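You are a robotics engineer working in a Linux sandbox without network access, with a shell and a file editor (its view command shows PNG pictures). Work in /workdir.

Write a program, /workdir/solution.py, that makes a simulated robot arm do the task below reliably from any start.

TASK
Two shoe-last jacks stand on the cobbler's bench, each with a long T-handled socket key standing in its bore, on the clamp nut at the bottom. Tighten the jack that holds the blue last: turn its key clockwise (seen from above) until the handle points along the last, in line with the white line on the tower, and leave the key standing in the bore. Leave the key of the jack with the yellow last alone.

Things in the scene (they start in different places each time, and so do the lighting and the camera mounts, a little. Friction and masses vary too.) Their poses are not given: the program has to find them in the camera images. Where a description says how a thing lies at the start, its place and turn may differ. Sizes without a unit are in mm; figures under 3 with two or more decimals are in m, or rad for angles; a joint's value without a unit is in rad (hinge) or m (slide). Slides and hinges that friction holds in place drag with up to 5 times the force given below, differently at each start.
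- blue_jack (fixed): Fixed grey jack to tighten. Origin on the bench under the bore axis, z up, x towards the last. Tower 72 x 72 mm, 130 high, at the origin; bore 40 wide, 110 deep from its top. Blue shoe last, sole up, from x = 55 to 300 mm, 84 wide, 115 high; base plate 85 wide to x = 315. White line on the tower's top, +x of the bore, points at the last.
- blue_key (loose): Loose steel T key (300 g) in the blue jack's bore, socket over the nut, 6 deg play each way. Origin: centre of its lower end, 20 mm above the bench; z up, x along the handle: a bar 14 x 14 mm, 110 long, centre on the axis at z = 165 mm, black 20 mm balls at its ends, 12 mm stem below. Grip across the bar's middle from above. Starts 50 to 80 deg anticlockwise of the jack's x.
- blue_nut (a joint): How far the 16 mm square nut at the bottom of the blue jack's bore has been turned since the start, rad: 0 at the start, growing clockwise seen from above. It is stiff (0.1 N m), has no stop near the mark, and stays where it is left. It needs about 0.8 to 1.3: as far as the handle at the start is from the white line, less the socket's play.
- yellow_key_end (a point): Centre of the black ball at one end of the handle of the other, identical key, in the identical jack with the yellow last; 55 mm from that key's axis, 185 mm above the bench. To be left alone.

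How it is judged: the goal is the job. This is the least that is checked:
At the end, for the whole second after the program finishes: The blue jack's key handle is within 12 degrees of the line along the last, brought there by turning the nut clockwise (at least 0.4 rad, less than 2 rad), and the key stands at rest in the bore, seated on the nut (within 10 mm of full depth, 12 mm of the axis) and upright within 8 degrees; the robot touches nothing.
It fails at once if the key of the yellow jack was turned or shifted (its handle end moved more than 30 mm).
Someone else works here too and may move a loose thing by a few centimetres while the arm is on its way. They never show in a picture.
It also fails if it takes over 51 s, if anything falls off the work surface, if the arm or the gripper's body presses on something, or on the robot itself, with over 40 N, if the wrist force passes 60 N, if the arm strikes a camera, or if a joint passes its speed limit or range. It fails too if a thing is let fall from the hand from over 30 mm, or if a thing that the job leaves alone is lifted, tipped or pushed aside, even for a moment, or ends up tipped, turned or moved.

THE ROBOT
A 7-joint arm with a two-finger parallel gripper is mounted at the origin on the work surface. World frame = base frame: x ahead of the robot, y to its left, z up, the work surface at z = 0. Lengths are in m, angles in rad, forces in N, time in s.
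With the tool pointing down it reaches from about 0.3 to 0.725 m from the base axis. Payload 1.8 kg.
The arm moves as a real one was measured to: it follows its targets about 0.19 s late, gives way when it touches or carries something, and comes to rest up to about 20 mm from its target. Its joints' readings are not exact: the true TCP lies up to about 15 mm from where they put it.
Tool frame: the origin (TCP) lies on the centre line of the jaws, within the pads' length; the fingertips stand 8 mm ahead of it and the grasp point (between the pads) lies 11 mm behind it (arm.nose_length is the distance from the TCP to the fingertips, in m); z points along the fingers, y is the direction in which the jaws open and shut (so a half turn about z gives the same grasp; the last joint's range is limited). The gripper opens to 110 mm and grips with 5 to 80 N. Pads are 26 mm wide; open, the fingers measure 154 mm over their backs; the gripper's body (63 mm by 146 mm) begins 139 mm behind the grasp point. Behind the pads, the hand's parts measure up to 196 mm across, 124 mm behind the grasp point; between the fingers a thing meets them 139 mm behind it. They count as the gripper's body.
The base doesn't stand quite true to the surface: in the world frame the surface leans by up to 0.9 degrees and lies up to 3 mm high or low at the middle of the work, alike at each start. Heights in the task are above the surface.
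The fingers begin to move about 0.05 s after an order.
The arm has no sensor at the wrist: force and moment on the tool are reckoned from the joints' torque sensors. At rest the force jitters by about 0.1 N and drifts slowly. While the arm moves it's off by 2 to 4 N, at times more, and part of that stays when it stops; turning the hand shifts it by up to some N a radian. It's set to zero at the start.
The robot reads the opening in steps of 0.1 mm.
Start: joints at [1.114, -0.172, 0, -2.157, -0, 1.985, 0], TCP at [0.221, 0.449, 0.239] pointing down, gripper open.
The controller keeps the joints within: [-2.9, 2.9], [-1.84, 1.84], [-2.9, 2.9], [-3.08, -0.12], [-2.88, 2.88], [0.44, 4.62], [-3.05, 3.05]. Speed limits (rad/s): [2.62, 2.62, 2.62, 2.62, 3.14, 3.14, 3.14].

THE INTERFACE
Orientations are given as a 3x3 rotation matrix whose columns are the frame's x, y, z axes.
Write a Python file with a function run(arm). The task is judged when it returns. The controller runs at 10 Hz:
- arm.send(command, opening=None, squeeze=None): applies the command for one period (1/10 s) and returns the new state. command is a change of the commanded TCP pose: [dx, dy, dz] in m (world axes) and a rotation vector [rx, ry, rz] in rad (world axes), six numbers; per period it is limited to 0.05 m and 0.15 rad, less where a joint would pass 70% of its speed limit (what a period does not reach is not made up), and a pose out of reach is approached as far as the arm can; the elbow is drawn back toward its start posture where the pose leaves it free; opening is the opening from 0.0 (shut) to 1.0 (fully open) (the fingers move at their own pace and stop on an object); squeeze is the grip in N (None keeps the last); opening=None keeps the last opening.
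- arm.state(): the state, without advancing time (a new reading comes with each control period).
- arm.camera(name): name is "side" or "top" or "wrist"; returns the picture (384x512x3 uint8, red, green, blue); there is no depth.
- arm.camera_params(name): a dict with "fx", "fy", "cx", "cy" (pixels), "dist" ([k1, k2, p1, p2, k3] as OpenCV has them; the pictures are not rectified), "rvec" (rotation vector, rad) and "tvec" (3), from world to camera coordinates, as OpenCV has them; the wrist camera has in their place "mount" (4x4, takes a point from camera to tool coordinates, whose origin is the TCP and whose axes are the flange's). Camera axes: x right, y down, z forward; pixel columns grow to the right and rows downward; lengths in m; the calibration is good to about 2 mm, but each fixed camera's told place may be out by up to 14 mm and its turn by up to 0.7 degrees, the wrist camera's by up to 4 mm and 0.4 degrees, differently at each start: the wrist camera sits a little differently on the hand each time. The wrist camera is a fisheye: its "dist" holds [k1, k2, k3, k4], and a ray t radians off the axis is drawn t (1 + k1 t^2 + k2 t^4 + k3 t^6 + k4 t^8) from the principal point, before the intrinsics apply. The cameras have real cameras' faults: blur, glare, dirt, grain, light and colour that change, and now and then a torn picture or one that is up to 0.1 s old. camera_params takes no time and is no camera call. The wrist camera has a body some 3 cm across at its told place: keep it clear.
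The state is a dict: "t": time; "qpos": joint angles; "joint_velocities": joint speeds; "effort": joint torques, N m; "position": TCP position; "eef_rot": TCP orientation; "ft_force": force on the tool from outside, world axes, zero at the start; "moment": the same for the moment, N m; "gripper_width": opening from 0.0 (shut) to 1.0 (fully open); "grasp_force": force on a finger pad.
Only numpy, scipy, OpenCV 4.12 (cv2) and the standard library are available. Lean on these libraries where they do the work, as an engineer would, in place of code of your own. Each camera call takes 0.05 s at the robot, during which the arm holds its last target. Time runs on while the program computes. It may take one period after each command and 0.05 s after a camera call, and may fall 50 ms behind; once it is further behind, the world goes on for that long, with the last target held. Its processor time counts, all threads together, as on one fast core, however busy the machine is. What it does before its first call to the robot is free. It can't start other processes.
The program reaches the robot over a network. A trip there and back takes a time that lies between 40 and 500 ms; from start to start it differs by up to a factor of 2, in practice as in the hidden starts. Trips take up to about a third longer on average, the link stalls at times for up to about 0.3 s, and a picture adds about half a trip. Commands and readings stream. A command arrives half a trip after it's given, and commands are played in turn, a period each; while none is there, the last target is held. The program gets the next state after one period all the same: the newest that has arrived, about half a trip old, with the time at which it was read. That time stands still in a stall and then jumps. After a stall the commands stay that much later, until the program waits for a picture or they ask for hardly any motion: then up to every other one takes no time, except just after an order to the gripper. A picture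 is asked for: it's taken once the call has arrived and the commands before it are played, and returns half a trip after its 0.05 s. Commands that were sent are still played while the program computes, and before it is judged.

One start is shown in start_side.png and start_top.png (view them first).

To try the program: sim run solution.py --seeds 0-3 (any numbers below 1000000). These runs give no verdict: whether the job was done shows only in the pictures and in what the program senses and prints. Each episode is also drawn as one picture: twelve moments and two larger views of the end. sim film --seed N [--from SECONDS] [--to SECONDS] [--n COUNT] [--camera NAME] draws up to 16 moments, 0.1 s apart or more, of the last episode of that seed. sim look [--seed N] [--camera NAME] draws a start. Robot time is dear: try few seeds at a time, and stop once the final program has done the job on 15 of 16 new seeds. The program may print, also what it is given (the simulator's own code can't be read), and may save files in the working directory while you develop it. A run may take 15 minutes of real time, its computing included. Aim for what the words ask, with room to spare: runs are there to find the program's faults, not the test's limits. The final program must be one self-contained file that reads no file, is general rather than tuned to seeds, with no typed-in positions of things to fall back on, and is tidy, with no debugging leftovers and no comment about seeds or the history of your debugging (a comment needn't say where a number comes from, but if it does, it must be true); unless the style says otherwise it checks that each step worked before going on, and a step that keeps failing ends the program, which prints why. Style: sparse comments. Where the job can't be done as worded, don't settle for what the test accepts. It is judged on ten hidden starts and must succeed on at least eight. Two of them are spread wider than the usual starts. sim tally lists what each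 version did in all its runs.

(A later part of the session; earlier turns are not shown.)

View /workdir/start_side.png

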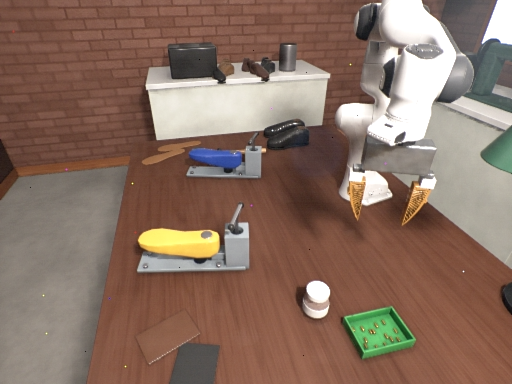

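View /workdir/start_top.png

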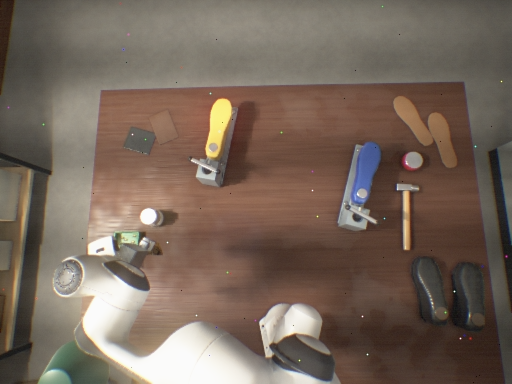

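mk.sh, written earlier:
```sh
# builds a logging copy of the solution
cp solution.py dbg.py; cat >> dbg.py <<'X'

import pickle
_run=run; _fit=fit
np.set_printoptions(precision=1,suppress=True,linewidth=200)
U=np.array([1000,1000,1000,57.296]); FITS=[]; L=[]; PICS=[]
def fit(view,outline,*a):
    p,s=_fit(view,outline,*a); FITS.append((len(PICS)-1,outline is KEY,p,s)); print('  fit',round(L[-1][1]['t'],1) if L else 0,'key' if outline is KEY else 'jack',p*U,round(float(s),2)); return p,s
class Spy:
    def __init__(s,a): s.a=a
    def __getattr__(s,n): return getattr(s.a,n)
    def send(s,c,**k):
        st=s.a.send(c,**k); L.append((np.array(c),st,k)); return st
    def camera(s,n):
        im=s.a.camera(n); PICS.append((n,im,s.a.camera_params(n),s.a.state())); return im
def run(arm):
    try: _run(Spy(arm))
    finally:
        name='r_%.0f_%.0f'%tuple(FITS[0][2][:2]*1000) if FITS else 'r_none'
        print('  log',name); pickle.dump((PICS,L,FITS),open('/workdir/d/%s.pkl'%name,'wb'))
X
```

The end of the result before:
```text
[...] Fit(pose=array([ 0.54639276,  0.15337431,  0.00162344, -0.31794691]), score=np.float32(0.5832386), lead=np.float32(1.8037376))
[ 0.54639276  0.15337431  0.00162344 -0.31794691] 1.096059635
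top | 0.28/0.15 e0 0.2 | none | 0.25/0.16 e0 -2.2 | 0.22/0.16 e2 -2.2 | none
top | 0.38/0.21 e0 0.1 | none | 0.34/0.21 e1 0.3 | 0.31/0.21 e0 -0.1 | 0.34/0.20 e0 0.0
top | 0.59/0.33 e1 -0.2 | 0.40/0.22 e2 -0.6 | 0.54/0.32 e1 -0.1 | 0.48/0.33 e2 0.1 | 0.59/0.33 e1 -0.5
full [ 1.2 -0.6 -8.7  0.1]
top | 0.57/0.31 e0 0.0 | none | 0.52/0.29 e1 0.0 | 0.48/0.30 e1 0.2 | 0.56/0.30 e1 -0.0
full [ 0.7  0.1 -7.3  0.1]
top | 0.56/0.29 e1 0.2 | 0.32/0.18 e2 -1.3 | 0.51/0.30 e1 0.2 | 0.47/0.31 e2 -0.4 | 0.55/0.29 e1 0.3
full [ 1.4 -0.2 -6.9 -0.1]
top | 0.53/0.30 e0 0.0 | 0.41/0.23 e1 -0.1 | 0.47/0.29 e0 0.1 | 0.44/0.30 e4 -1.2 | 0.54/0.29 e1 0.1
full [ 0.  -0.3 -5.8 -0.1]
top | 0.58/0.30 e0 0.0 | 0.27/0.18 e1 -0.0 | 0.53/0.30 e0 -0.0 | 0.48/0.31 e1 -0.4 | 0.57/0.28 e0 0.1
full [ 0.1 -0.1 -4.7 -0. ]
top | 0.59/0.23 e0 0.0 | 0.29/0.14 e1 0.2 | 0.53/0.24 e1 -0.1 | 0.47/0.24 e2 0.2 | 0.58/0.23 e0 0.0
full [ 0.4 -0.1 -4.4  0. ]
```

```bash
cd /workdir; sh mk.sh; sed "s/im=s.a.camera(n);/im=s.a.camera(n); im=im*0+255 if n=='top' else im;/" dbg.py > blind.py; sim run blind.py --seeds 20
```

```bash
cd /workdir; cat solution.py; awk 'length>120' solution.py
```

```text
seed 20: ran (41.02 s, 0.61 s of it while the program computed)
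  peaks (forces smoothed over 0.04 s; joint_speed as a share of its limit): {'wrist_N': 2.37, 'joint_speed': 0.3}
  printed:
    Searching with the wrist camera: the blue jack or its key cannot be made out in the top camera
      fit 7.0 jack [ 873.  -421.     0.1  165.7] 0.33 1.31
      fit 7.0 jack [ 543.1 -368.5   11.5   -1. ] 0.47 1.59
      fit 10.5 jack [ 541.6 -375.1   22.2    0.7] 0.54 2.3
      fit 10.5 key [ 541.4 -372.4   22.2   61.2] 0.55 1.57
    Turning: the handle is 60.4 deg from the line and 2.6 mm off the axis
      fit 13.7 jack [ 541.1 -374.6   21.9    0.2] 0.52 2.13
      fit 13.7 key [ 539.  -374.8   21.9   60.2] 0.6 1.52
      fit 26.6 jack [ 541.8 -374.4   18.8    0.6] 0.54 2.65
      fit 26.6 key [ 541.3 -373.2   18.7    3.5] 0.53 1.86
      fit 32.6 jack [ 542.  -374.3   18.3    0.6] 0.54 2.63
      fit 32.6 key [ 541.1 -373.3   18.3    1.3] 0.53 1.85
      fit 36.9 jack [ 541.1 -377.5   21.8    1. ] 0.52 2.14
      fit 36.9 key [ 541.3 -373.9   21.9    1.4] 0.58 1.72
      fit 36.9 jack [ 541.1 -377.8   22.1    1.1] 0.53 2.15
      fit 36.9 key [ 540.9 -374.    22.1    1.4] 0.59 1.74
      fit 36.9 jack [ 541.  -377.3   21.7    1. ] 0.53 2.14
      fit 36.9 key [ 540.9 -374.    21.7    1.3] 0.59 1.74
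      fit 36.9 jack [ 541.2 -377.8   21.7    1.2] 0.53 2.14
      fit 36.9 key [ 540.9 -374.1   21.8    1.4] 0.59 1.74
      fit 36.9 jack [ 541.  -377.7   21.9    1. ] 0.53 2.15
      fit 36.9 key [ 541.  -374.    21.9    1.3] 0.59 1.74
    Done: the handle is 0.4 deg from the line and 3.5 mm off the axis
      log r_543_-369
seed 20 drawn, picture: /workdir/pics/film_16_20.png
1 run
```

```text
"""Turn the key of the jack with the blue last clockwise until its handle points along the last.

Poses of things are (x, y, rise, yaw) in the frame of the arm's own readings; rise is the
apparent height of the bench, which takes up the arm's height error.
"""
from collections import namedtuple

import cv2
import numpy as np
from scipy.interpolate import PchipInterpolator
from scipy.optimize import minimize
from scipy.spatial.transform import Rotation

TOWER_HALF, TOWER_TOP, BORE_RADIUS = 0.036, 0.130, 0.020
HEEL_X, TOE_X, SOLE_Z, OUTLINE_Z = 0.055, 0.300, 0.115, 0.105
DISC_X, DISC_RADIUS, LAST_AREA = 0.090, 0.0195, 0.0145
LAST_HALF_WIDTH = PchipInterpolator([0.14, 0.18, 0.21, 0.24, 0.26, 0.28, 0.29],
                                    [0.028, 0.032, 0.038, 0.041, 0.039, 0.031, 0.024])
HANDLE_Z, HANDLE_HALF, BAR_HALF, BALL_RADIUS = 0.185, 0.055, 0.007, 0.010

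PERIOD, TIME_LIMIT, ATTEMPT_TIME, NUDGE_TIME = 0.1, 51.0, 21.0, 16.0
TRAVEL_Z, SURVEY_Z, HOVER_Z, GRASP_Z = 0.30, 0.27, 0.235, HANDLE_Z - 0.022
SURVEY_BACK = 0.05
OVERVIEW = np.array([0.42, 0.0, 0.38])
STROKE, OPEN_WIDTH, CLEAR_WIDTH, SQUEEZE = 0.110, 0.080, 0.032, 70.0
LAST_JOINT_LIMIT, FORCE_LIMIT, TURN_SPEED = 2.8, 25.0, 0.45
MIN_WAY_LEAD, MIN_JACK_LEAD, MIN_KEY_LEAD = 1.3, 1.6, 1.28
WIND_UP, MAX_NUDGE = np.radians(5), np.radians(15)
ANGLE_AIM, ANGLE_TOLERANCE, AXIS_TOLERANCE = np.radians(2), np.radians(4), 0.008
STILL_ALONG_ACROSS = (0.002, 0.0008)

Fit = namedtuple("Fit", "pose score lead")


class Failure(Exception):
    pass


def wrap(angle, period=2 * np.pi):
    return (angle + period / 2) % period - period / 2


def heading(yaw):
    return np.array([np.cos(yaw), np.sin(yaw), 0.0])


def pointing_down(yaw):
    return np.column_stack([heading(yaw), heading(yaw - np.pi / 2), [0, 0, -1]])


def above(pose, height):
    return pose[:3] + [0, 0, height]


class View:
    """A denoised picture that can be sampled at world points."""

    def __init__(self, image, params, state):
        self.image = cv2.GaussianBlur(cv2.medianBlur(image, 3).astype(np.float32), (0, 0), 0.7)
        self.K = np.array([[params["fx"], 0, params["cx"]], [0, params["fy"], params["cy"]], [0, 0, 1]])
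        self.dist = np.asarray(params["dist"], float)
        self.fisheye = "mount" in params
        if self.fisheye:
            mount = np.asarray(params["mount"])
            self.R = (state["eef_rot"] @ mount[:3, :3]).T
            self.centre = state["position"] + state["eef_rot"] @ mount[:3, 3]
        else:
            self.R = Rotation.from_rotvec(params["rvec"]).as_matrix()
            self.centre = -self.R.T @ params["tvec"]

    def pixels(self, points):
        cam = ((points.reshape(-1, 3) - self.centre) @ self.R.T)[:, None]
        if self.fisheye:
            uv = cv2.fisheye.distortPoints(cam[..., :2] / cam[..., 2:], self.K, self.dist)
        else:
            uv = cv2.projectPoints(cam, np.zeros(3), np.zeros(3), self.K, self.dist)[0]
        return uv.reshape(*points.shape[:-1], 2)

    def colours(self, points):
        return cv2.remap(self.image, self.pixels(points).astype(np.float32), None, cv2.INTER_LINEAR)

    def pixel_size(self, point):
        return np.linalg.norm(point - self.centre) / self.K[0, 0]


def curve(xy, z):
    """Outline rows (point, horizontal normal) along a curve at height z."""
    tangent = np.gradient(xy, axis=0)
    tangent /= np.linalg.norm(tangent, axis=1, keepdims=True)
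    return np.c_[xy, np.full(len(xy), z), tangent[:, 1], -tangent[:, 0], np.zeros(len(xy))]


def line(start, end, z, count):
    return curve(np.linspace(start, end, count), z)


def circle(x, radius, z, count):
    normals = np.array([heading(a) for a in np.linspace(0, 2 * np.pi, count, endpoint=False)])
    return np.c_[[x, 0, z] + radius * normals, normals]


def jack_outline():
    """Bore, heel disc, toe, tower top, white line and the sole's flanks."""
    along, x = TOWER_HALF - 0.005, np.linspace(0.15, 0.29, 15)
    parts = [circle(0, BORE_RADIUS, TOWER_TOP, 16), circle(DISC_X, DISC_RADIUS, SOLE_Z, 24),
             line((TOE_X, -0.006), (TOE_X, 0.006), OUTLINE_Z, 3)]
    for side in (-1, 1):
        parts += [line((-along, side * TOWER_HALF), (along, side * TOWER_HALF), TOWER_TOP, 8),
                  line((side * TOWER_HALF, -along), (side * TOWER_HALF, along), TOWER_TOP, 8),
                  line((0.024, side * 0.005), (0.033, side * 0.005), TOWER_TOP, 3),
                  curve(np.c_[x, side * LAST_HALF_WIDTH(x)], OUTLINE_Z)]
    return np.vstack(parts)


def key_outline():
    """The bar's long edges and the two balls."""
    along = HANDLE_HALF - BALL_RADIUS - 0.003
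    parts = []
    for side in (-1, 1):
        parts += [line((-along, side * BAR_HALF), (along, side * BAR_HALF), HANDLE_Z + BAR_HALF / 2, 16),
                  circle(side * HANDLE_HALF, BALL_RADIUS, HANDLE_Z, 16)]
    return np.vstack(parts)


JACK, KEY = jack_outline(), key_outline()


def place(points, poses):
    c, s = np.cos(poses[:, 3:]), np.sin(poses[:, 3:])
    x, y, z = points.T
    return np.stack(np.broadcast_arrays(c * x - s * y, s * x + c * y, z), -1) + poses[:, None, :3]


def fit(view, outline, guess, spread, shifts, turns):
    """The pose near a guess with the most colour contrast across the outline.

    Also returns that contrast's score, and its ratio to the score of poses that are somewhat off.
    """
    gap = 1.2 * view.pixel_size(guess[:3] + outline[0, :3]) * outline[:, 3:]
    sides = np.vstack([outline[:, :3] - gap, outline[:, :3] + gap])
    half_contrast = 0.3 * (view.colours(place(sides, guess[None])).mean() + 20)

    def score(poses):
        inner, outer = np.split(view.colours(place(sides, poses)), 2, axis=1)
        contrast = np.linalg.norm(inner - outer, axis=-1)
        return (contrast / (contrast + half_contrast)).mean(axis=1)

    def cost(poses):
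        return 0.01 * (((poses - guess)[:, :3] / spread) ** 2).sum(axis=1) - score(poses)

    grid = guess + np.stack(np.meshgrid(shifts, shifts, 0.0, turns), -1).reshape(-1, 4)
    simplex = np.vstack([np.zeros(4), np.diag([0.002, 0.002, 0.004, 0.02])])
    results = [minimize(lambda pose: cost(pose[None])[0], start, method="Nelder-Mead",
                        options=dict(initial_simplex=start + simplex, xatol=3e-4, fatol=1e-3))
               for start in grid[np.argsort(cost(grid))[:2]]]
    pose = min(results, key=lambda result: result.fun).x
    best = score(pose[None])[0]
    off = pose + [np.r_[0.012 * heading(a), 0.3 * np.cos(3 * a)] for a in np.arange(0, 2 * np.pi, 0.2)]
    return Fit(pose, best, best / (score(off).mean() + 0.01))


def blue_patches(view):
    """Middle and axis angle of the bluish patches in front of the robot, the most last-sized first."""
    cell = 0.005
    grid = np.stack(np.meshgrid(np.arange(0.1, 1.15, cell), np.arange(-0.7, 0.7, cell), OUTLINE_Z), -1)[:, :, 0]
    red, _, blue = np.moveaxis(view.colours(grid), -1, 0)
    blueness = (blue - red) / (blue + red + 30)
    patches = []
    for threshold in np.arange(-0.1, 0.4, 0.02):
        _, labels, stats, _ = cv2.connectedComponentsWithStats((blueness > threshold).astype(np.uint8))
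        area_errors = abs(stats[:, cv2.CC_STAT_AREA] * cell ** 2 / LAST_AREA - 1)
        for label in np.flatnonzero(area_errors < 0.5):
            points = grid[labels == label][:, :2]
            mean = points.mean(axis=0)
            axis = np.linalg.svd(points - mean, full_matrices=False)[2][0]
            along = (points - mean) @ axis
            length_error = abs(np.ptp(along) / (TOE_X - HEEL_X) - 1)
            if length_error < 0.15:
                misfit = area_errors[label] + 3 * length_error - blueness[labels == label].mean()
                patches.append((misfit, mean + axis * (along.min() + along.max()) / 2, np.arctan2(axis[1], axis[0])))
    return [patch[1:] for patch in sorted(patches, key=lambda patch: patch[0])]


def find_jack(view):
    """Fits the jack to a blue patch both ways round; one way must be clearly the better."""
    for middle, axis in blue_patches(view)[:2]:
        fits = [fit(view, JACK, np.r_[middle - heading(yaw)[:2] * (HEEL_X + TOE_X) / 2, 0.0, yaw],
                    (0.05, 0.05, 0.01), np.linspace(-0.036, 0.036, 13), np.radians(np.arange(-10, 11, 2)))
                for yaw in (axis, wrap(axis + np.pi))]
        worse, better = sorted(fits, key=lambda found: found.score)
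        if better.score > MIN_WAY_LEAD * worse.score:
            return better.pose
    return None


def find_jack_and_key(view, guess, search, key_yaw=None):
    """Refines the jack's pose and finds its key, at any angle or close to key_yaw."""
    jack = fit(view, JACK, guess, (0.05, 0.05, 0.03), np.arange(-search, search + 0.001, 0.003),
               np.radians(np.arange(-3, 4, 1.5)))
    yaw, span = (jack.pose[3], 90) if key_yaw is None else (key_yaw, 24)
    key = fit(view, KEY, np.r_[jack.pose[:3], yaw], (0.005, 0.005, 0.001), np.linspace(-0.009, 0.009, 7),
              np.radians(np.arange(-span, span, 3)))
    if jack.lead < MIN_JACK_LEAD or key.lead < MIN_KEY_LEAD:
        return None
    return jack.pose, key.pose


def clockwise_gap(start, end):
    """Clockwise angle from one line to another; negative when up to 30 degrees past it."""
    return wrap(start - end - np.pi / 3, np.pi) + np.pi / 3


def turn_needed(jack, key):
    return clockwise_gap(key[3], jack[3])


def eased(duration):
    """Smooth progress from 0 to 1, one value per control period."""
    return (1 - np.cos(np.linspace(0, np.pi, int(duration / PERIOD) + 5)))[:, None] / 2


def cylindrical(position):
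    return np.array([np.hypot(position[0], position[1]), np.arctan2(position[1], position[0]), position[2]])


class Robot:
    def __init__(self, arm):
        self.arm = arm
        self.state = arm.state()
        self.force_zero = None

    @property
    def position(self):
        return self.state["position"]

    @property
    def yaw(self):
        return np.arctan2(self.state["eef_rot"][1, 0], self.state["eef_rot"][0, 0])

    @property
    def width(self):
        return self.state["gripper_width"] * STROKE

    @property
    def time_left(self):
        return TIME_LIMIT - self.state["t"]

    def guard(self, on):
        self.force_zero = self.state["ft_force"].copy() if on else None

    def step(self, change=np.zeros(6), width=None):
        self.state = self.arm.send(change, opening=None if width is None else width / STROKE, squeeze=SQUEEZE)
        if self.force_zero is not None:
            force = np.linalg.norm(self.state["ft_force"] - self.force_zero)
            if force > FORCE_LIMIT:
                raise Failure(f"the hand met a force of {force:.0f} N")

    def rest(self):
        """Waits out the link's and the arm's lag, until the readings stand still."""
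        readings = {}
        for count in range(20):
            self.step()
            readings[self.state["t"]] = np.r_[self.position, 0.2 * self.state["eef_rot"][:, 0], self.width]
            recent = list(readings.values())[-3:]
            if count >= 6 and len(recent) == 3 and np.ptp(recent, axis=0).max() < 0.0008:
                return

    def follow(self, path):
        for change in np.diff(path, axis=0):
            self.step(change)
        self.rest()

    def shift(self, offset, speed=0.1):
        self.follow(eased(np.linalg.norm(offset) / speed) * np.r_[offset, 0, 0, 0])

    def turn_clockwise(self, angle):
        self.follow(eased(abs(angle) / TURN_SPEED) * [0, 0, 0, 0, 0, -angle])

    def move(self, position, yaw, speed):
        """Moves along an arc about the base, which keeps the hand clear of it."""
        rotation = Rotation.from_matrix(pointing_down(yaw) @ self.state["eef_rot"].T).as_rotvec()
        progress = eased(max(np.linalg.norm(position - self.position) / speed, np.linalg.norm(rotation) / 0.8))
        radius, bearing, z = ((1 - progress) * cylindrical(self.position) + progress * cylindrical(position)).T
        self.follow(np.c_[radius * np.cos(bearing), radius * np.sin(bearing), z, progress * rotation])

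    def trim(self, position):
        """Works off the error with which the arm came to rest; returns what is left of it."""
        for _ in range(3):
            error = position - self.position
            if np.linalg.norm(error[:2]) < 0.0035 and abs(error[2]) < 0.005:
                break
            self.shift(0.9 * error)
        return np.linalg.norm(position - self.position)

    def set_width(self, width):
        for between in np.linspace(self.width, width, 5)[1:]:
            self.step(width=between)
        self.rest()

    def reachable_yaw(self, yaw, turn):
        """A hand angle along the given line that leaves the last joint room for a clockwise turn."""
        preferred = self.yaw + clockwise_gap(yaw, self.yaw)
        for choice in (preferred, preferred - np.pi):
            joint = self.state["qpos"][6] - (choice - self.yaw)
            if max(abs(joint), abs(joint + turn)) < LAST_JOINT_LIMIT:
                return choice
        raise Failure("the wrist cannot reach the handle's angle")

    def look(self, camera, finder, *args):
        for _ in range(3):
            image = self.arm.camera(camera)
            self.state = self.arm.state()
            found = finder(View(image, self.arm.camera_params(camera), self.state), *args)
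            if found is not None:
                return found
        raise Failure(f"the blue jack or its key cannot be made out in the {camera} camera")


def survey(robot, jack, search):
    """Looks down on the key with the hand drawn back, so that the fingers hide nothing."""
    robot.move(above(jack, SURVEY_Z) - SURVEY_BACK * heading(jack[3]), jack[3], speed=0.25)
    return robot.look("wrist", find_jack_and_key, jack, search)


def locate(robot):
    try:
        return survey(robot, robot.look("top", find_jack), 0.039)
    except Failure as failure:
        print(f"Searching with the wrist camera: {failure}")
    robot.move(OVERVIEW, 0.0, speed=0.25)
    return survey(robot, robot.look("wrist", find_jack), 0.039)


def straddle(robot, jack, key):
    """Brings the open jaws down on either side of the bar's middle."""
    yaw = robot.reachable_yaw(key[3], turn_needed(jack, key))
    robot.move(above(key, HOVER_Z), yaw, speed=0.1)
    jack, key = robot.look("wrist", find_jack_and_key, jack, 0.006)
    robot.guard(True)
    robot.step(width=OPEN_WIDTH)
    robot.move(above(key, GRASP_Z), yaw + wrap(key[3] - yaw, np.pi), speed=0.07)
    miss = robot.trim(above(key, GRASP_Z))
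    if miss > 0.009:
        raise Failure(f"the hand stopped {miss * 1000:.0f} mm from the bar's middle")
    return jack, key


def release(robot):
    """Opens slowly at first: a key that is let go while it leans rocks on its foot for many seconds."""
    for width in np.arange(robot.width, CLEAR_WIDTH, 0.001):
        robot.step(width=width)
    for _ in range(3):
        if robot.width > OPEN_WIDTH - 0.01:
            return
        robot.set_width(OPEN_WIDTH)
    raise Failure("the gripper does not open")


def grip_and_turn(robot, angle):
    robot.set_width(0.0)
    if not 0.007 < robot.width < 0.020:
        raise Failure(f"the jaws shut to {robot.width * 1000:.0f} mm, which is not the bar")
    robot.turn_clockwise(angle)
    release(robot)


def turn_key(robot, jack, key):
    """The wrist and the soft fingers wind up under load, so the handle is checked with the jaws open."""
    angle = turn_needed(jack, key)
    grip_and_turn(robot, angle + WIND_UP * (angle > 0))
    while robot.time_left > NUDGE_TIME:
        jack, key = robot.look("wrist", find_jack_and_key, jack, 0.006, robot.yaw)
        angle = turn_needed(jack, key)
        if angle < ANGLE_AIM:
            return
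        grip_and_turn(robot, min(angle, MAX_NUDGE))


def withdraw(robot, jack):
    robot.guard(False)
    release(robot)
    robot.shift([0, 0, above(jack, HOVER_Z)[2] - robot.position[2]])
    robot.step(width=STROKE)


def wait_until_still(robot, jack):
    axes = np.array([heading(jack[3]), heading(jack[3] + np.pi / 2)])
    offsets = []
    while robot.time_left > 3.0:
        jack, key = robot.look("wrist", find_jack_and_key, jack, 0.003)
        offsets.append(axes @ (key - jack)[:3])
        if len(offsets) >= 4 and np.all(np.ptp(offsets[-4:], axis=0) < STILL_ALONG_ACROSS):
            return
    raise Failure("the key is turned, but was not seen to come to rest")


def tighten(robot):
    robot.shift([0, 0, TRAVEL_Z - robot.position[2]], speed=0.25)
    jack, key = locate(robot)
    while True:
        angle, off_axis = turn_needed(jack, key), np.linalg.norm((key - jack)[:2])
        status = f"the handle is {np.degrees(angle):.1f} deg from the line and {off_axis * 1000:.1f} mm off the axis"
        if abs(angle) < ANGLE_TOLERANCE and off_axis < AXIS_TOLERANCE:
            wait_until_still(robot, jack)
            return status
        if robot.time_left < ATTEMPT_TIME + abs(angle) / TURN_SPEED:
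            raise Failure(f"no time for another attempt; {status}")
        print(f"Turning: {status}")
        try:
            jack, key = straddle(robot, jack, key)
            turn_key(robot, jack, key)
        except Failure as failure:
            print(f"Backing off: {failure}")
        withdraw(robot, jack)
        jack, key = survey(robot, jack, 0.009)


def run(arm):
    try:
        print(f"Done: {tighten(Robot(arm))}")
    except Failure as failure:
        print(f"Stopped: {failure}")
```

```bash
cd /workdir; md5sum solution.py; sim run solution.py --seeds 1000-1003; sim run solution.py --seeds 1004-1007
```

```text
c0884b69c7682297832ce6264e5e4de1  solution.py
seed 1000: ran (30.26 s, 0.72 s of it while the program computed)
  peaks (forces smoothed over 0.04 s; joint_speed as a share of its limit): {'wrist_N': 1.71, 'joint_speed': 0.32}
  printed:
    Turning: the handle is 58.3 deg from the line and 2.6 mm off the axis
    Done: the handle is 1.9 deg from the line and 1.9 mm off the axis
seed 1001: ran (33.55 s, 0.97 s of it while the program computed)
  peaks (forces smoothed over 0.04 s; joint_speed as a share of its limit): {'wrist_N': 3.31, 'joint_speed': 0.31}
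  printed:
    Turning: the handle is 72.6 deg from the line and 1.4 mm off the axis
    Done: the handle is -1.3 deg from the line and 1.1 mm off the axis
seed 1002: ran (30.92 s, 0.63 s of it while the program computed)
  peaks (forces smoothed over 0.04 s; joint_speed as a share of its limit): {'wrist_N': 1.35, 'joint_speed': 0.3}
  printed:
    Turning: the handle is 59.5 deg from the line and 1.4 mm off the axis
    Done: the handle is 0.4 deg from the line and 2.4 mm off the axis
seed 1003: ran (29.45 s, 0.83 s of it while the program computed)
  peaks (forces smoothed over 0.04 s; joint_speed as a share of its limit): {'wrist_N': 1.7, 'joint_speed': 0.33}
  printed:
    Turning: the handle is 73.7 deg from the line and 1.4 mm off the axis
    Done: the handle is 1.8 deg from the line and 1.5 mm off the axis
seed 1000 drawn, picture: /workdir/pics/film_20_1000.png
seed 1001 drawn, picture: /workdir/pics/film_20_1001.png
seed 1002 drawn, picture: /workdir/pics/film_20_1002.png
seed 1003 drawn, picture: /workdir/pics/film_20_1003.png
4 run
seed 1004: ran (27.12 s, 0.65 s of it while the program computed)
  peaks (forces smoothed over 0.04 s; joint_speed as a share of its limit): {'wrist_N': 1.84, 'joint_speed': 0.32}
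  printed:
    Turning: the handle is 70.6 deg from the line and 0.8 mm off the axis
    Done: the handle is 1.3 deg from the line and 1.8 mm off the axis
seed 1005: ran (28.82 s, 0.9 s of it while the program computed)
  peaks (forces smoothed over 0.04 s; joint_speed as a share of its limit): {'wrist_N': 2.42, 'joint_speed': 0.32}
  printed:
    Turning: the handle is 70.5 deg from the line and 1.3 mm off the axis
    Done: the handle is 1.7 deg from the line and 0.9 mm off the axis
seed 1006: ran (28.52 s, 0.7 s of it while the program computed)
  peaks (forces smoothed over 0.04 s; joint_speed as a share of its limit): {'wrist_N': 2.04, 'joint_speed': 0.34}
  printed:
    Turning: the handle is 75.6 deg from the line and 1.6 mm off the axis
    Done: the handle is 0.4 deg from the line and 1.6 mm off the axis
seed 1007: ran (29.73 s, 0.76 s of it while the program computed)
  peaks (forces smoothed over 0.04 s; joint_speed as a share of its limit): {'wrist_N': 2.09, 'joint_speed': 0.32}
  printed:
    Turning: the handle is 75.5 deg from the line and 0.6 mm off the axis
    Done: the handle is 1.2 deg from the line and 1.1 mm off the axis
seed 1004 drawn, picture: /workdir/pics/film_24_1004.png
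seed 1005 drawn, picture: /workdir/pics/film_24_1005.png
seed 1006 drawn, picture: /workdir/pics/film_24_1006.png
seed 1007 drawn, picture: /workdir/pics/film_24_1007.png
4 run
```

```bash
cd /workdir; sim run solution.py --seeds 1008-1011; sim run solution.py --seeds 1012-1015; python3 -c "
import cv2,glob,numpy as np
T=[]
for s in range(1000,1016):
    a=cv2.imread(glob.glob(f'pics/film_*_{s}.png')[0]); t=cv2.resize(a[675+80:675+260,210:390],(450,450),interpolation=cv2.INTER_CUBIC); cv2.putText(t,str(s),(5,25),0,0.8,(0,255,255),2); T.append(t)
cv2.imwrite('m.png',np.vstack([np.hstack(T[i:i+4]) for i in range(0,16,4)]))"
```

View /workdir/m.png

```text
seed 1008: ran (31.14 s, 0.81 s of it while the program computed)
  peaks (forces smoothed over 0.04 s; joint_speed as a share of its limit): {'wrist_N': 2.95, 'joint_speed': 0.3}
  printed:
    Turning: the handle is 63.5 deg from the line and 3.3 mm off the axis
    Done: the handle is 2.0 deg from the line and 1.2 mm off the axis
seed 1009: ran (28.56 s, 0.81 s of it while the program computed)
  peaks (forces smoothed over 0.04 s; joint_speed as a share of its limit): {'wrist_N': 2.5, 'joint_speed': 0.31}
  printed:
    Turning: the handle is 71.6 deg from the line and 1.3 mm off the axis
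    Done: the handle is -1.5 deg from the line and 1.5 mm off the axis
seed 1010: ran (26.79 s, 0.8 s of it while the program computed)
  peaks (forces smoothed over 0.04 s; joint_speed as a share of its limit): {'wrist_N': 2.1, 'joint_speed': 0.28}
  printed:
    Turning: the handle is 54.8 deg from the line and 2.8 mm off the axis
    Done: the handle is 1.9 deg from the line and 2.3 mm off the axis
seed 1011: ran (29.38 s, 0.72 s of it while the program computed)
  peaks (forces smoothed over 0.04 s; joint_speed as a share of its limit): {'wrist_N': 1.83, 'joint_speed': 0.33}
  printed:
    Turning: the handle is 64.1 deg from the line and 2.9 mm off the axis
    Done: the handle is -0.3 deg from the line and 1.8 mm off the axis
seed 1008 drawn, picture: /workdir/pics/film_28_1008.png
seed 1009 drawn, picture: /workdir/pics/film_28_1009.png
seed 1010 drawn, picture: /workdir/pics/film_28_1010.png
seed 1011 drawn, picture: /workdir/pics/film_28_1011.png
4 run
seed 1012: ran (27.53 s, 0.81 s of it while the program computed)
  peaks (forces smoothed over 0.04 s; joint_speed as a share of its limit): {'wrist_N': 2.4, 'joint_speed': 0.29}
  printed:
    Turning: the handle is 61.3 deg from the line and 2.8 mm off the axis
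    Done: the handle is -1.2 deg from the line and 1.3 mm off the axis
seed 1013: ran (30.23 s, 0.77 s of it while the program computed)
  peaks (forces smoothed over 0.04 s; joint_speed as a share of its limit): {'wrist_N': 2.57, 'joint_speed': 0.33}
  printed:
    Turning: the handle is 80.8 deg from the line and 0.8 mm off the axis
    Done: the handle is 2.0 deg from the line and 2.5 mm off the axis
seed 1014: ran (31.41 s, 0.65 s of it while the program computed)
  peaks (forces smoothed over 0.04 s; joint_speed as a share of its limit): {'wrist_N': 1.39, 'joint_speed': 0.3}
  printed:
    Turning: the handle is 63.6 deg from the line and 1.4 mm off the axis
    Done: the handle is -1.6 deg from the line and 1.2 mm off the axis
seed 1015: ran (30.28 s, 0.81 s of it while the program computed)
  peaks (forces smoothed over 0.04 s; joint_speed as a share of its limit): {'wrist_N': 2.79, 'joint_speed': 0.32}
  printed:
    Turning: the handle is 79.6 deg from the line and 1.3 mm off the axis
    Done: the handle is -0.0 deg from the line and 0.9 mm off the axis
seed 1012 drawn, picture: /workdir/pics/film_32_1012.png
seed 1013 drawn, picture: /workdir/pics/film_32_1013.png
seed 1014 drawn, picture: /workdir/pics/film_32_1014.png
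seed 1015 drawn, picture: /workdir/pics/film_32_1015.png
4 run
```

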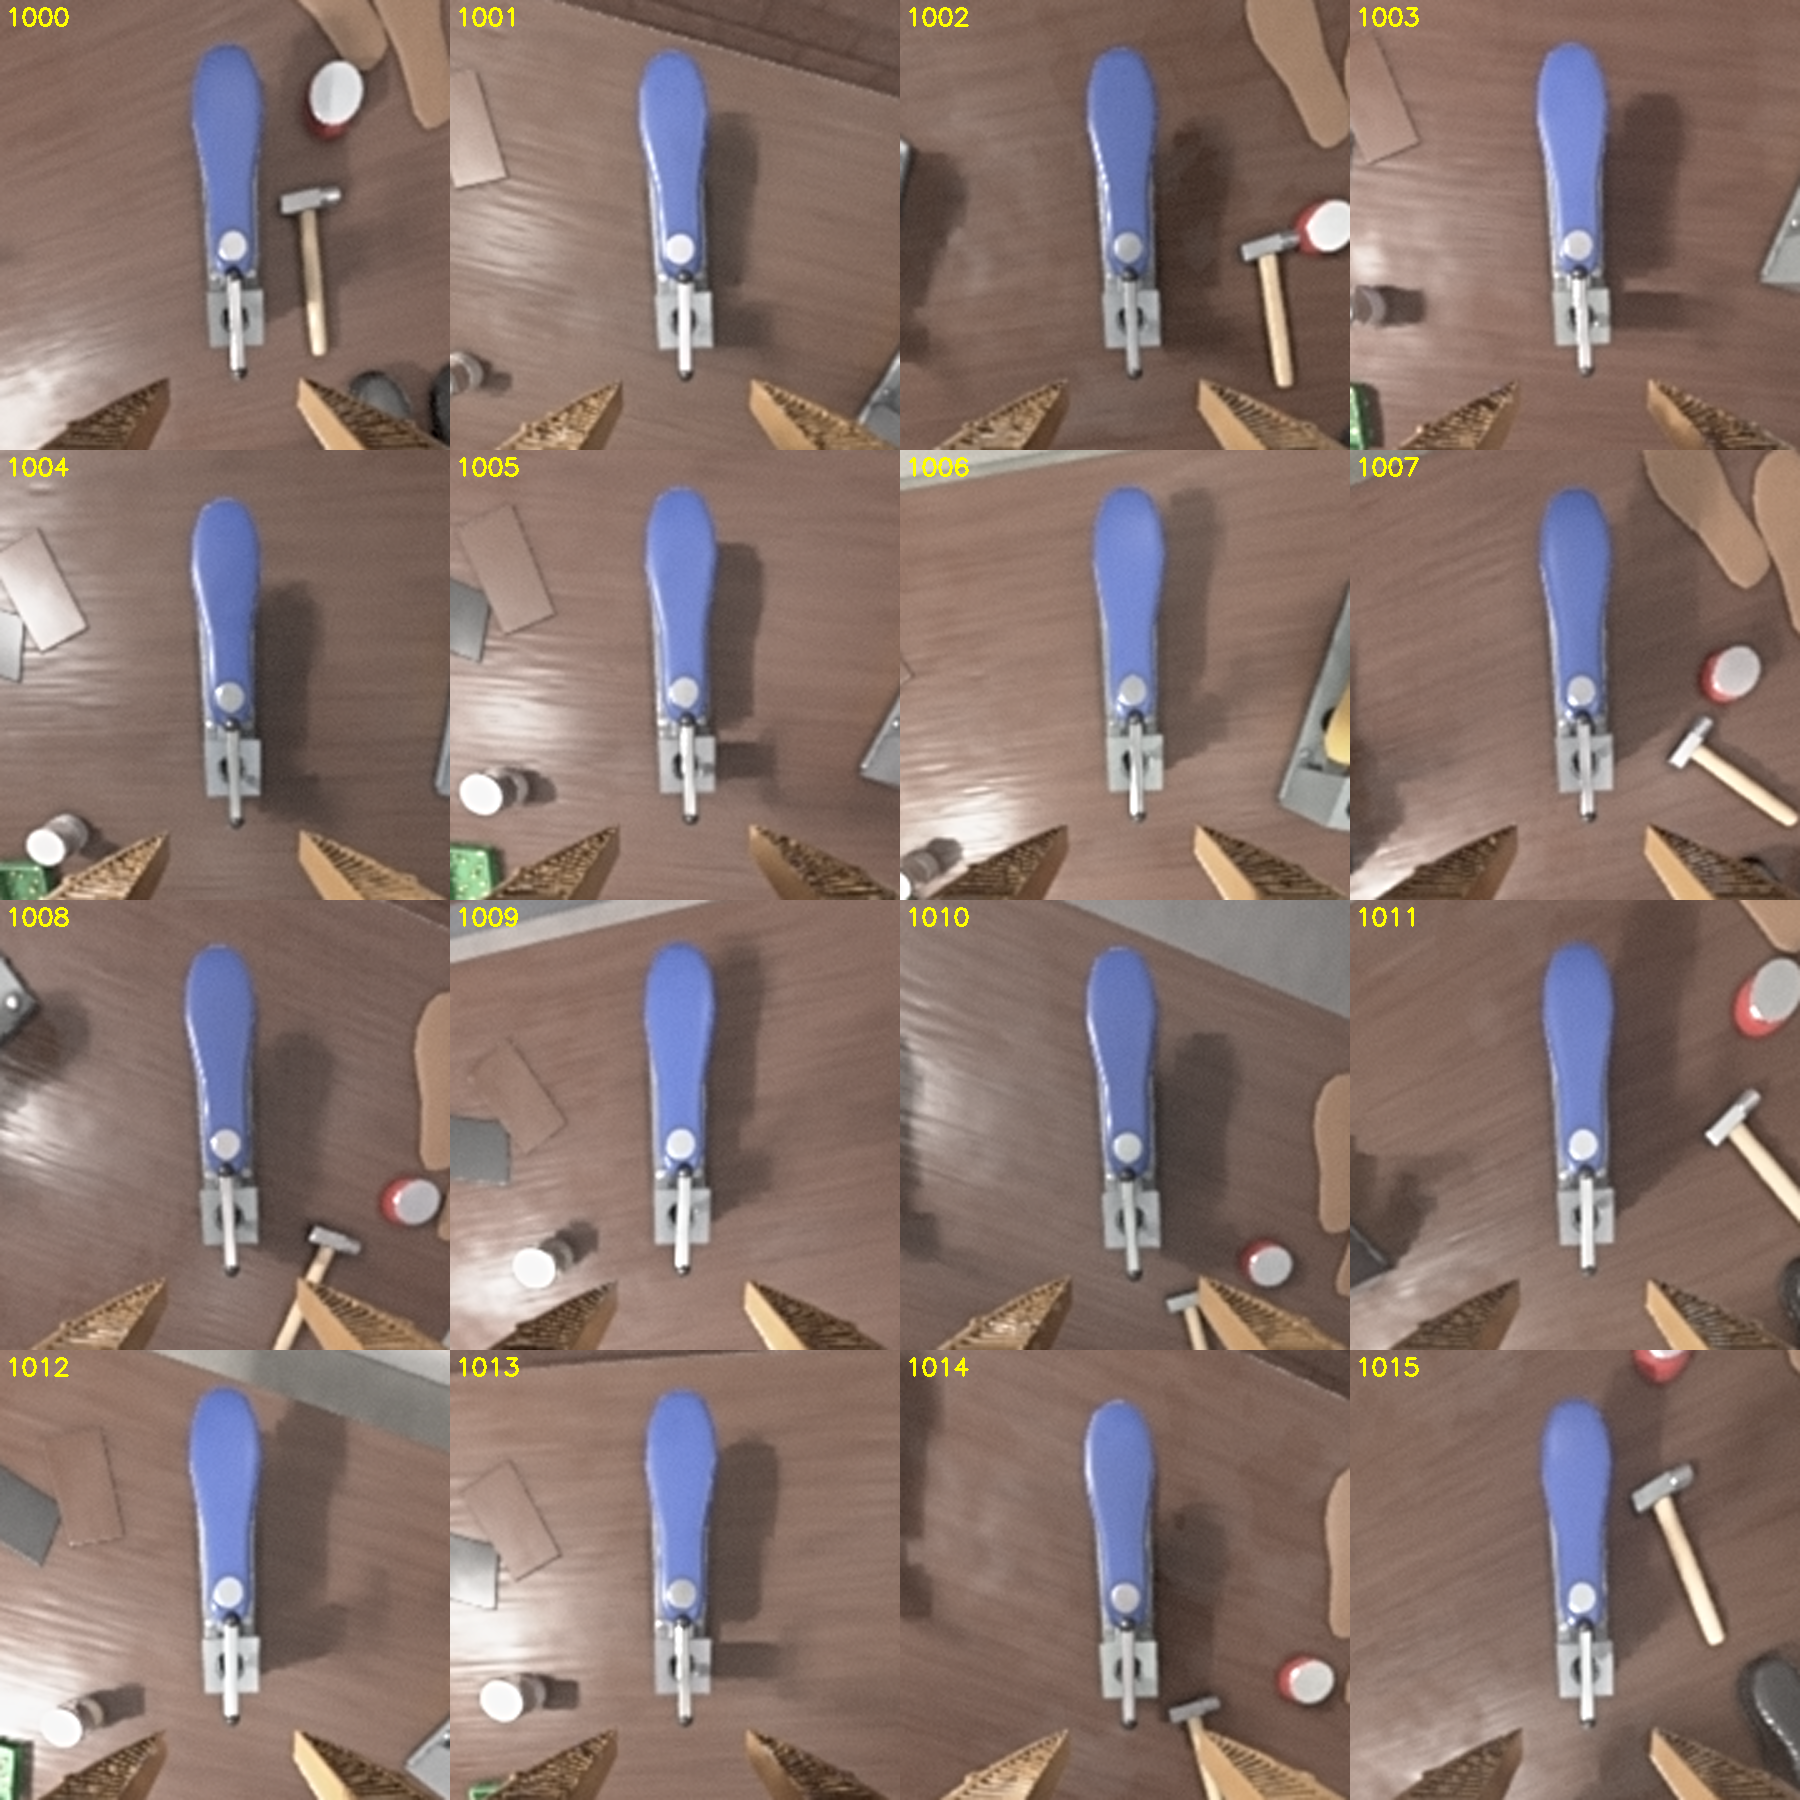

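```bash
cd /workdir; cat > chk.py <<'E'
import subprocess,cv2,glob,numpy as np
D=dict(zip(range(1000,1016),[30.26,33.55,30.92,29.45,27.12,28.82,28.52,29.73,31.14,28.56,26.79,29.38,27.53,30.23,31.41,30.28]))
T=[]
for s,d in D.items():
    o=subprocess.run(f'sim film --seed {s} --from {d-1.15:.2f} --to {d-0.05:.2f} --n 12 --camera wrist',shell=True,capture_output=True,text=True).stdout
    a=cv2.imread(o.split()[-1]).astype(float); F=[a[r*225:(r+1)*225,c*300:(c+1)*300][92:118,146:158].mean(2) for r in range(3) for c in range(4)]
    print(s,a.shape,'max frame diff %.2f'%max(abs(f-F[-1]).mean() for f in F),'| 1 px shift would give %.1f'%abs(F[-1][:,1:]-F[-1][:,:-1]).mean())
    f=cv2.imread(glob.glob(f'pics/film_*_{s}.png')[0]); A,B=f[:225,:300],f[450:675,900:]
    T.append(np.hstack([A[60:,40:250],B[60:,40:250]]))
cv2.imwrite('m.png',np.vstack([np.hstack(T[i:i+4]) for i in range(0,16,4)]))
E
python3 chk.py; sim tally; md5sum solution.py
```

View /workdir/m.png

```text
1000 (675, 1200, 3) max frame diff 0.32 | 1 px shift would give 20.7
1001 (675, 1200, 3) max frame diff 0.70 | 1 px shift would give 24.1
1002 (675, 1200, 3) max frame diff 0.43 | 1 px shift would give 17.0
1003 (675, 1200, 3) max frame diff 0.35 | 1 px shift would give 20.8
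1004 (675, 1200, 3) max frame diff 0.36 | 1 px shift would give 15.4
1005 (675, 1200, 3) max frame diff 0.36 | 1 px shift would give 18.9
1006 (675, 1200, 3) max frame diff 0.31 | 1 px shift would give 16.9
1007 (675, 1200, 3) max frame diff 0.42 | 1 px shift would give 16.4
1008 (675, 1200, 3) max frame diff 0.36 | 1 px shift would give 20.7
1009 (675, 1200, 3) max frame diff 0.35 | 1 px shift would give 23.2
1010 (675, 1200, 3) max frame diff 0.26 | 1 px shift would give 18.9
1011 (675, 1200, 3) max frame diff 0.37 | 1 px shift would give 21.1
1012 (675, 1200, 3) max frame diff 0.32 | 1 px shift would give 23.4
1013 (675, 1200, 3) max frame diff 0.31 | 1 px shift would give 18.7
1014 (675, 1200, 3) max frame diff 0.34 | 1 px shift would give 20.5
1015 (675, 1200, 3) max frame diff 0.55 | 1 px shift would give 22.6
version 1, probe0.py: 1 runs, on seeds 1; peak wrist force 0 N, highest fall 0 mm, largest shift of a thing to be left alone 0 mm
version 2, probe1.py: 4 runs, on seeds 1-2,5-6; peak wrist force 1 N, highest fall 0 mm, largest shift of a thing to be left alone 0 mm
version 3, dbg.py: 1 runs, on seeds 5; peak wrist force 2 N, highest fall 0 mm, largest shift of a thing to be left alone 0 mm
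version 4, dbg.py: 2 runs, on seeds 5-6; peak wrist force 2 N, highest fall 0 mm, largest shift of a thing to be left alone 0 mm
version 5, burst.py: 1 runs, on seeds 6; peak wrist force 2 N, highest fall 0 mm, largest shift of a thing to be left alone 0 mm
version 6, dbg.py: 4 runs, on seeds 10-13; peak wrist force 3 N, highest fall 0 mm, largest shift of a thing to be left alone 0 mm
version 7, blind.py: 1 runs, on seeds 20; peak wrist force 1 N, highest fall 0 mm, largest shift of a thing to be left alone 0 mm
version 8, dbg.py: 1 runs, on seeds 21; peak wrist force 4 N, highest fall 0 mm, largest shift of a thing to be left alone 0 mm
version 9, blind.py: 1 runs, on seeds 20; peak wrist force 2 N, highest fall 0 mm, largest shift of a thing to be left alone 0 mm
version 10, solution.py as it stands: 16 runs, on seeds 1000-1015; peak wrist force 3 N, highest fall 0 mm, largest shift of a thing to be left alone 0 mm
c0884b69c7682297832ce6264e5e4de1  solution.py
```

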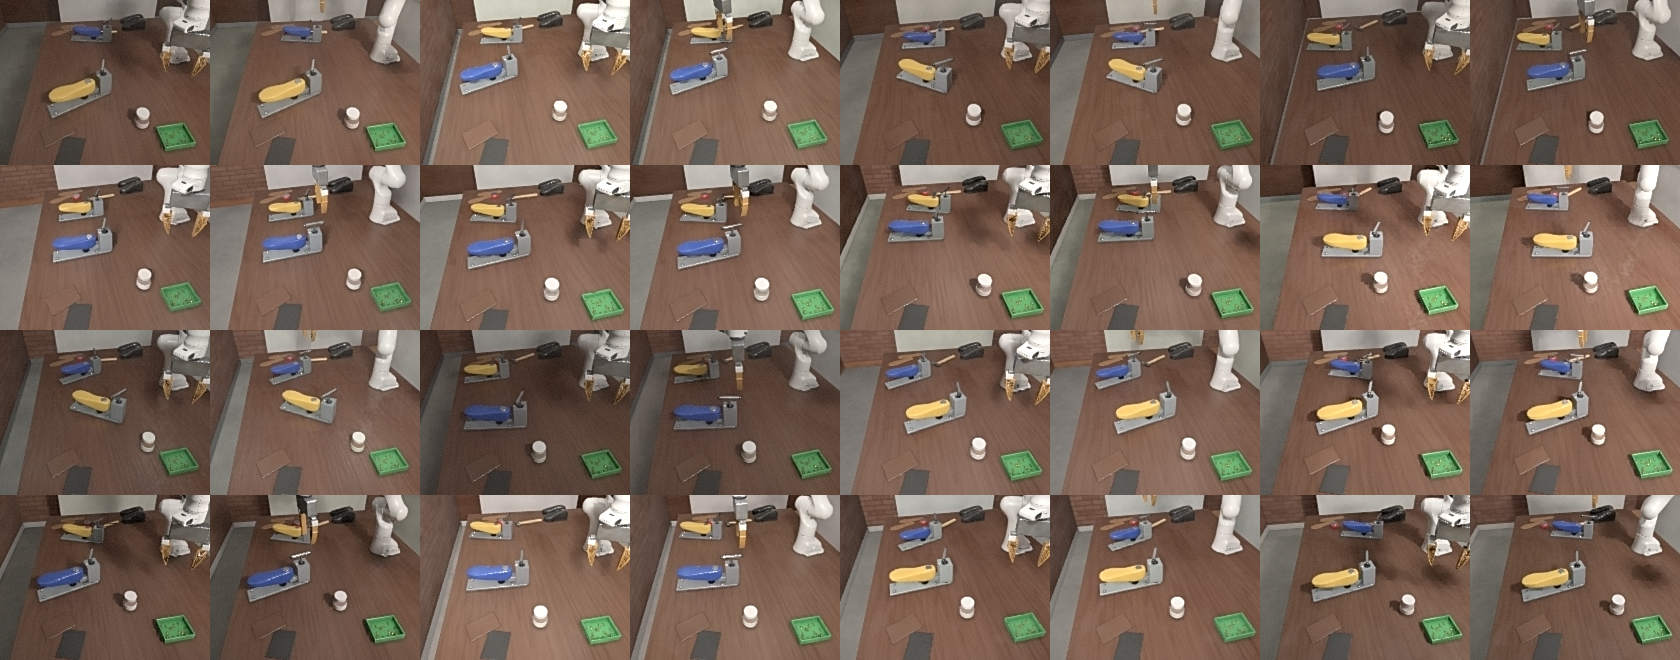

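```bash
cd /workdir; rm -rf d __pycache__ probe0.py probe1.py dbg.py blind.py burst.py vis.py tv.py rect.py rect2.py lg.py sh.py rock.py stress.py chk.py mk.sh m.png m2.png; ls; md5sum solution.py
```

```text
pics
solution.py
start_side.png
start_top.png
c0884b69c7682297832ce6264e5e4de1  solution.py
```

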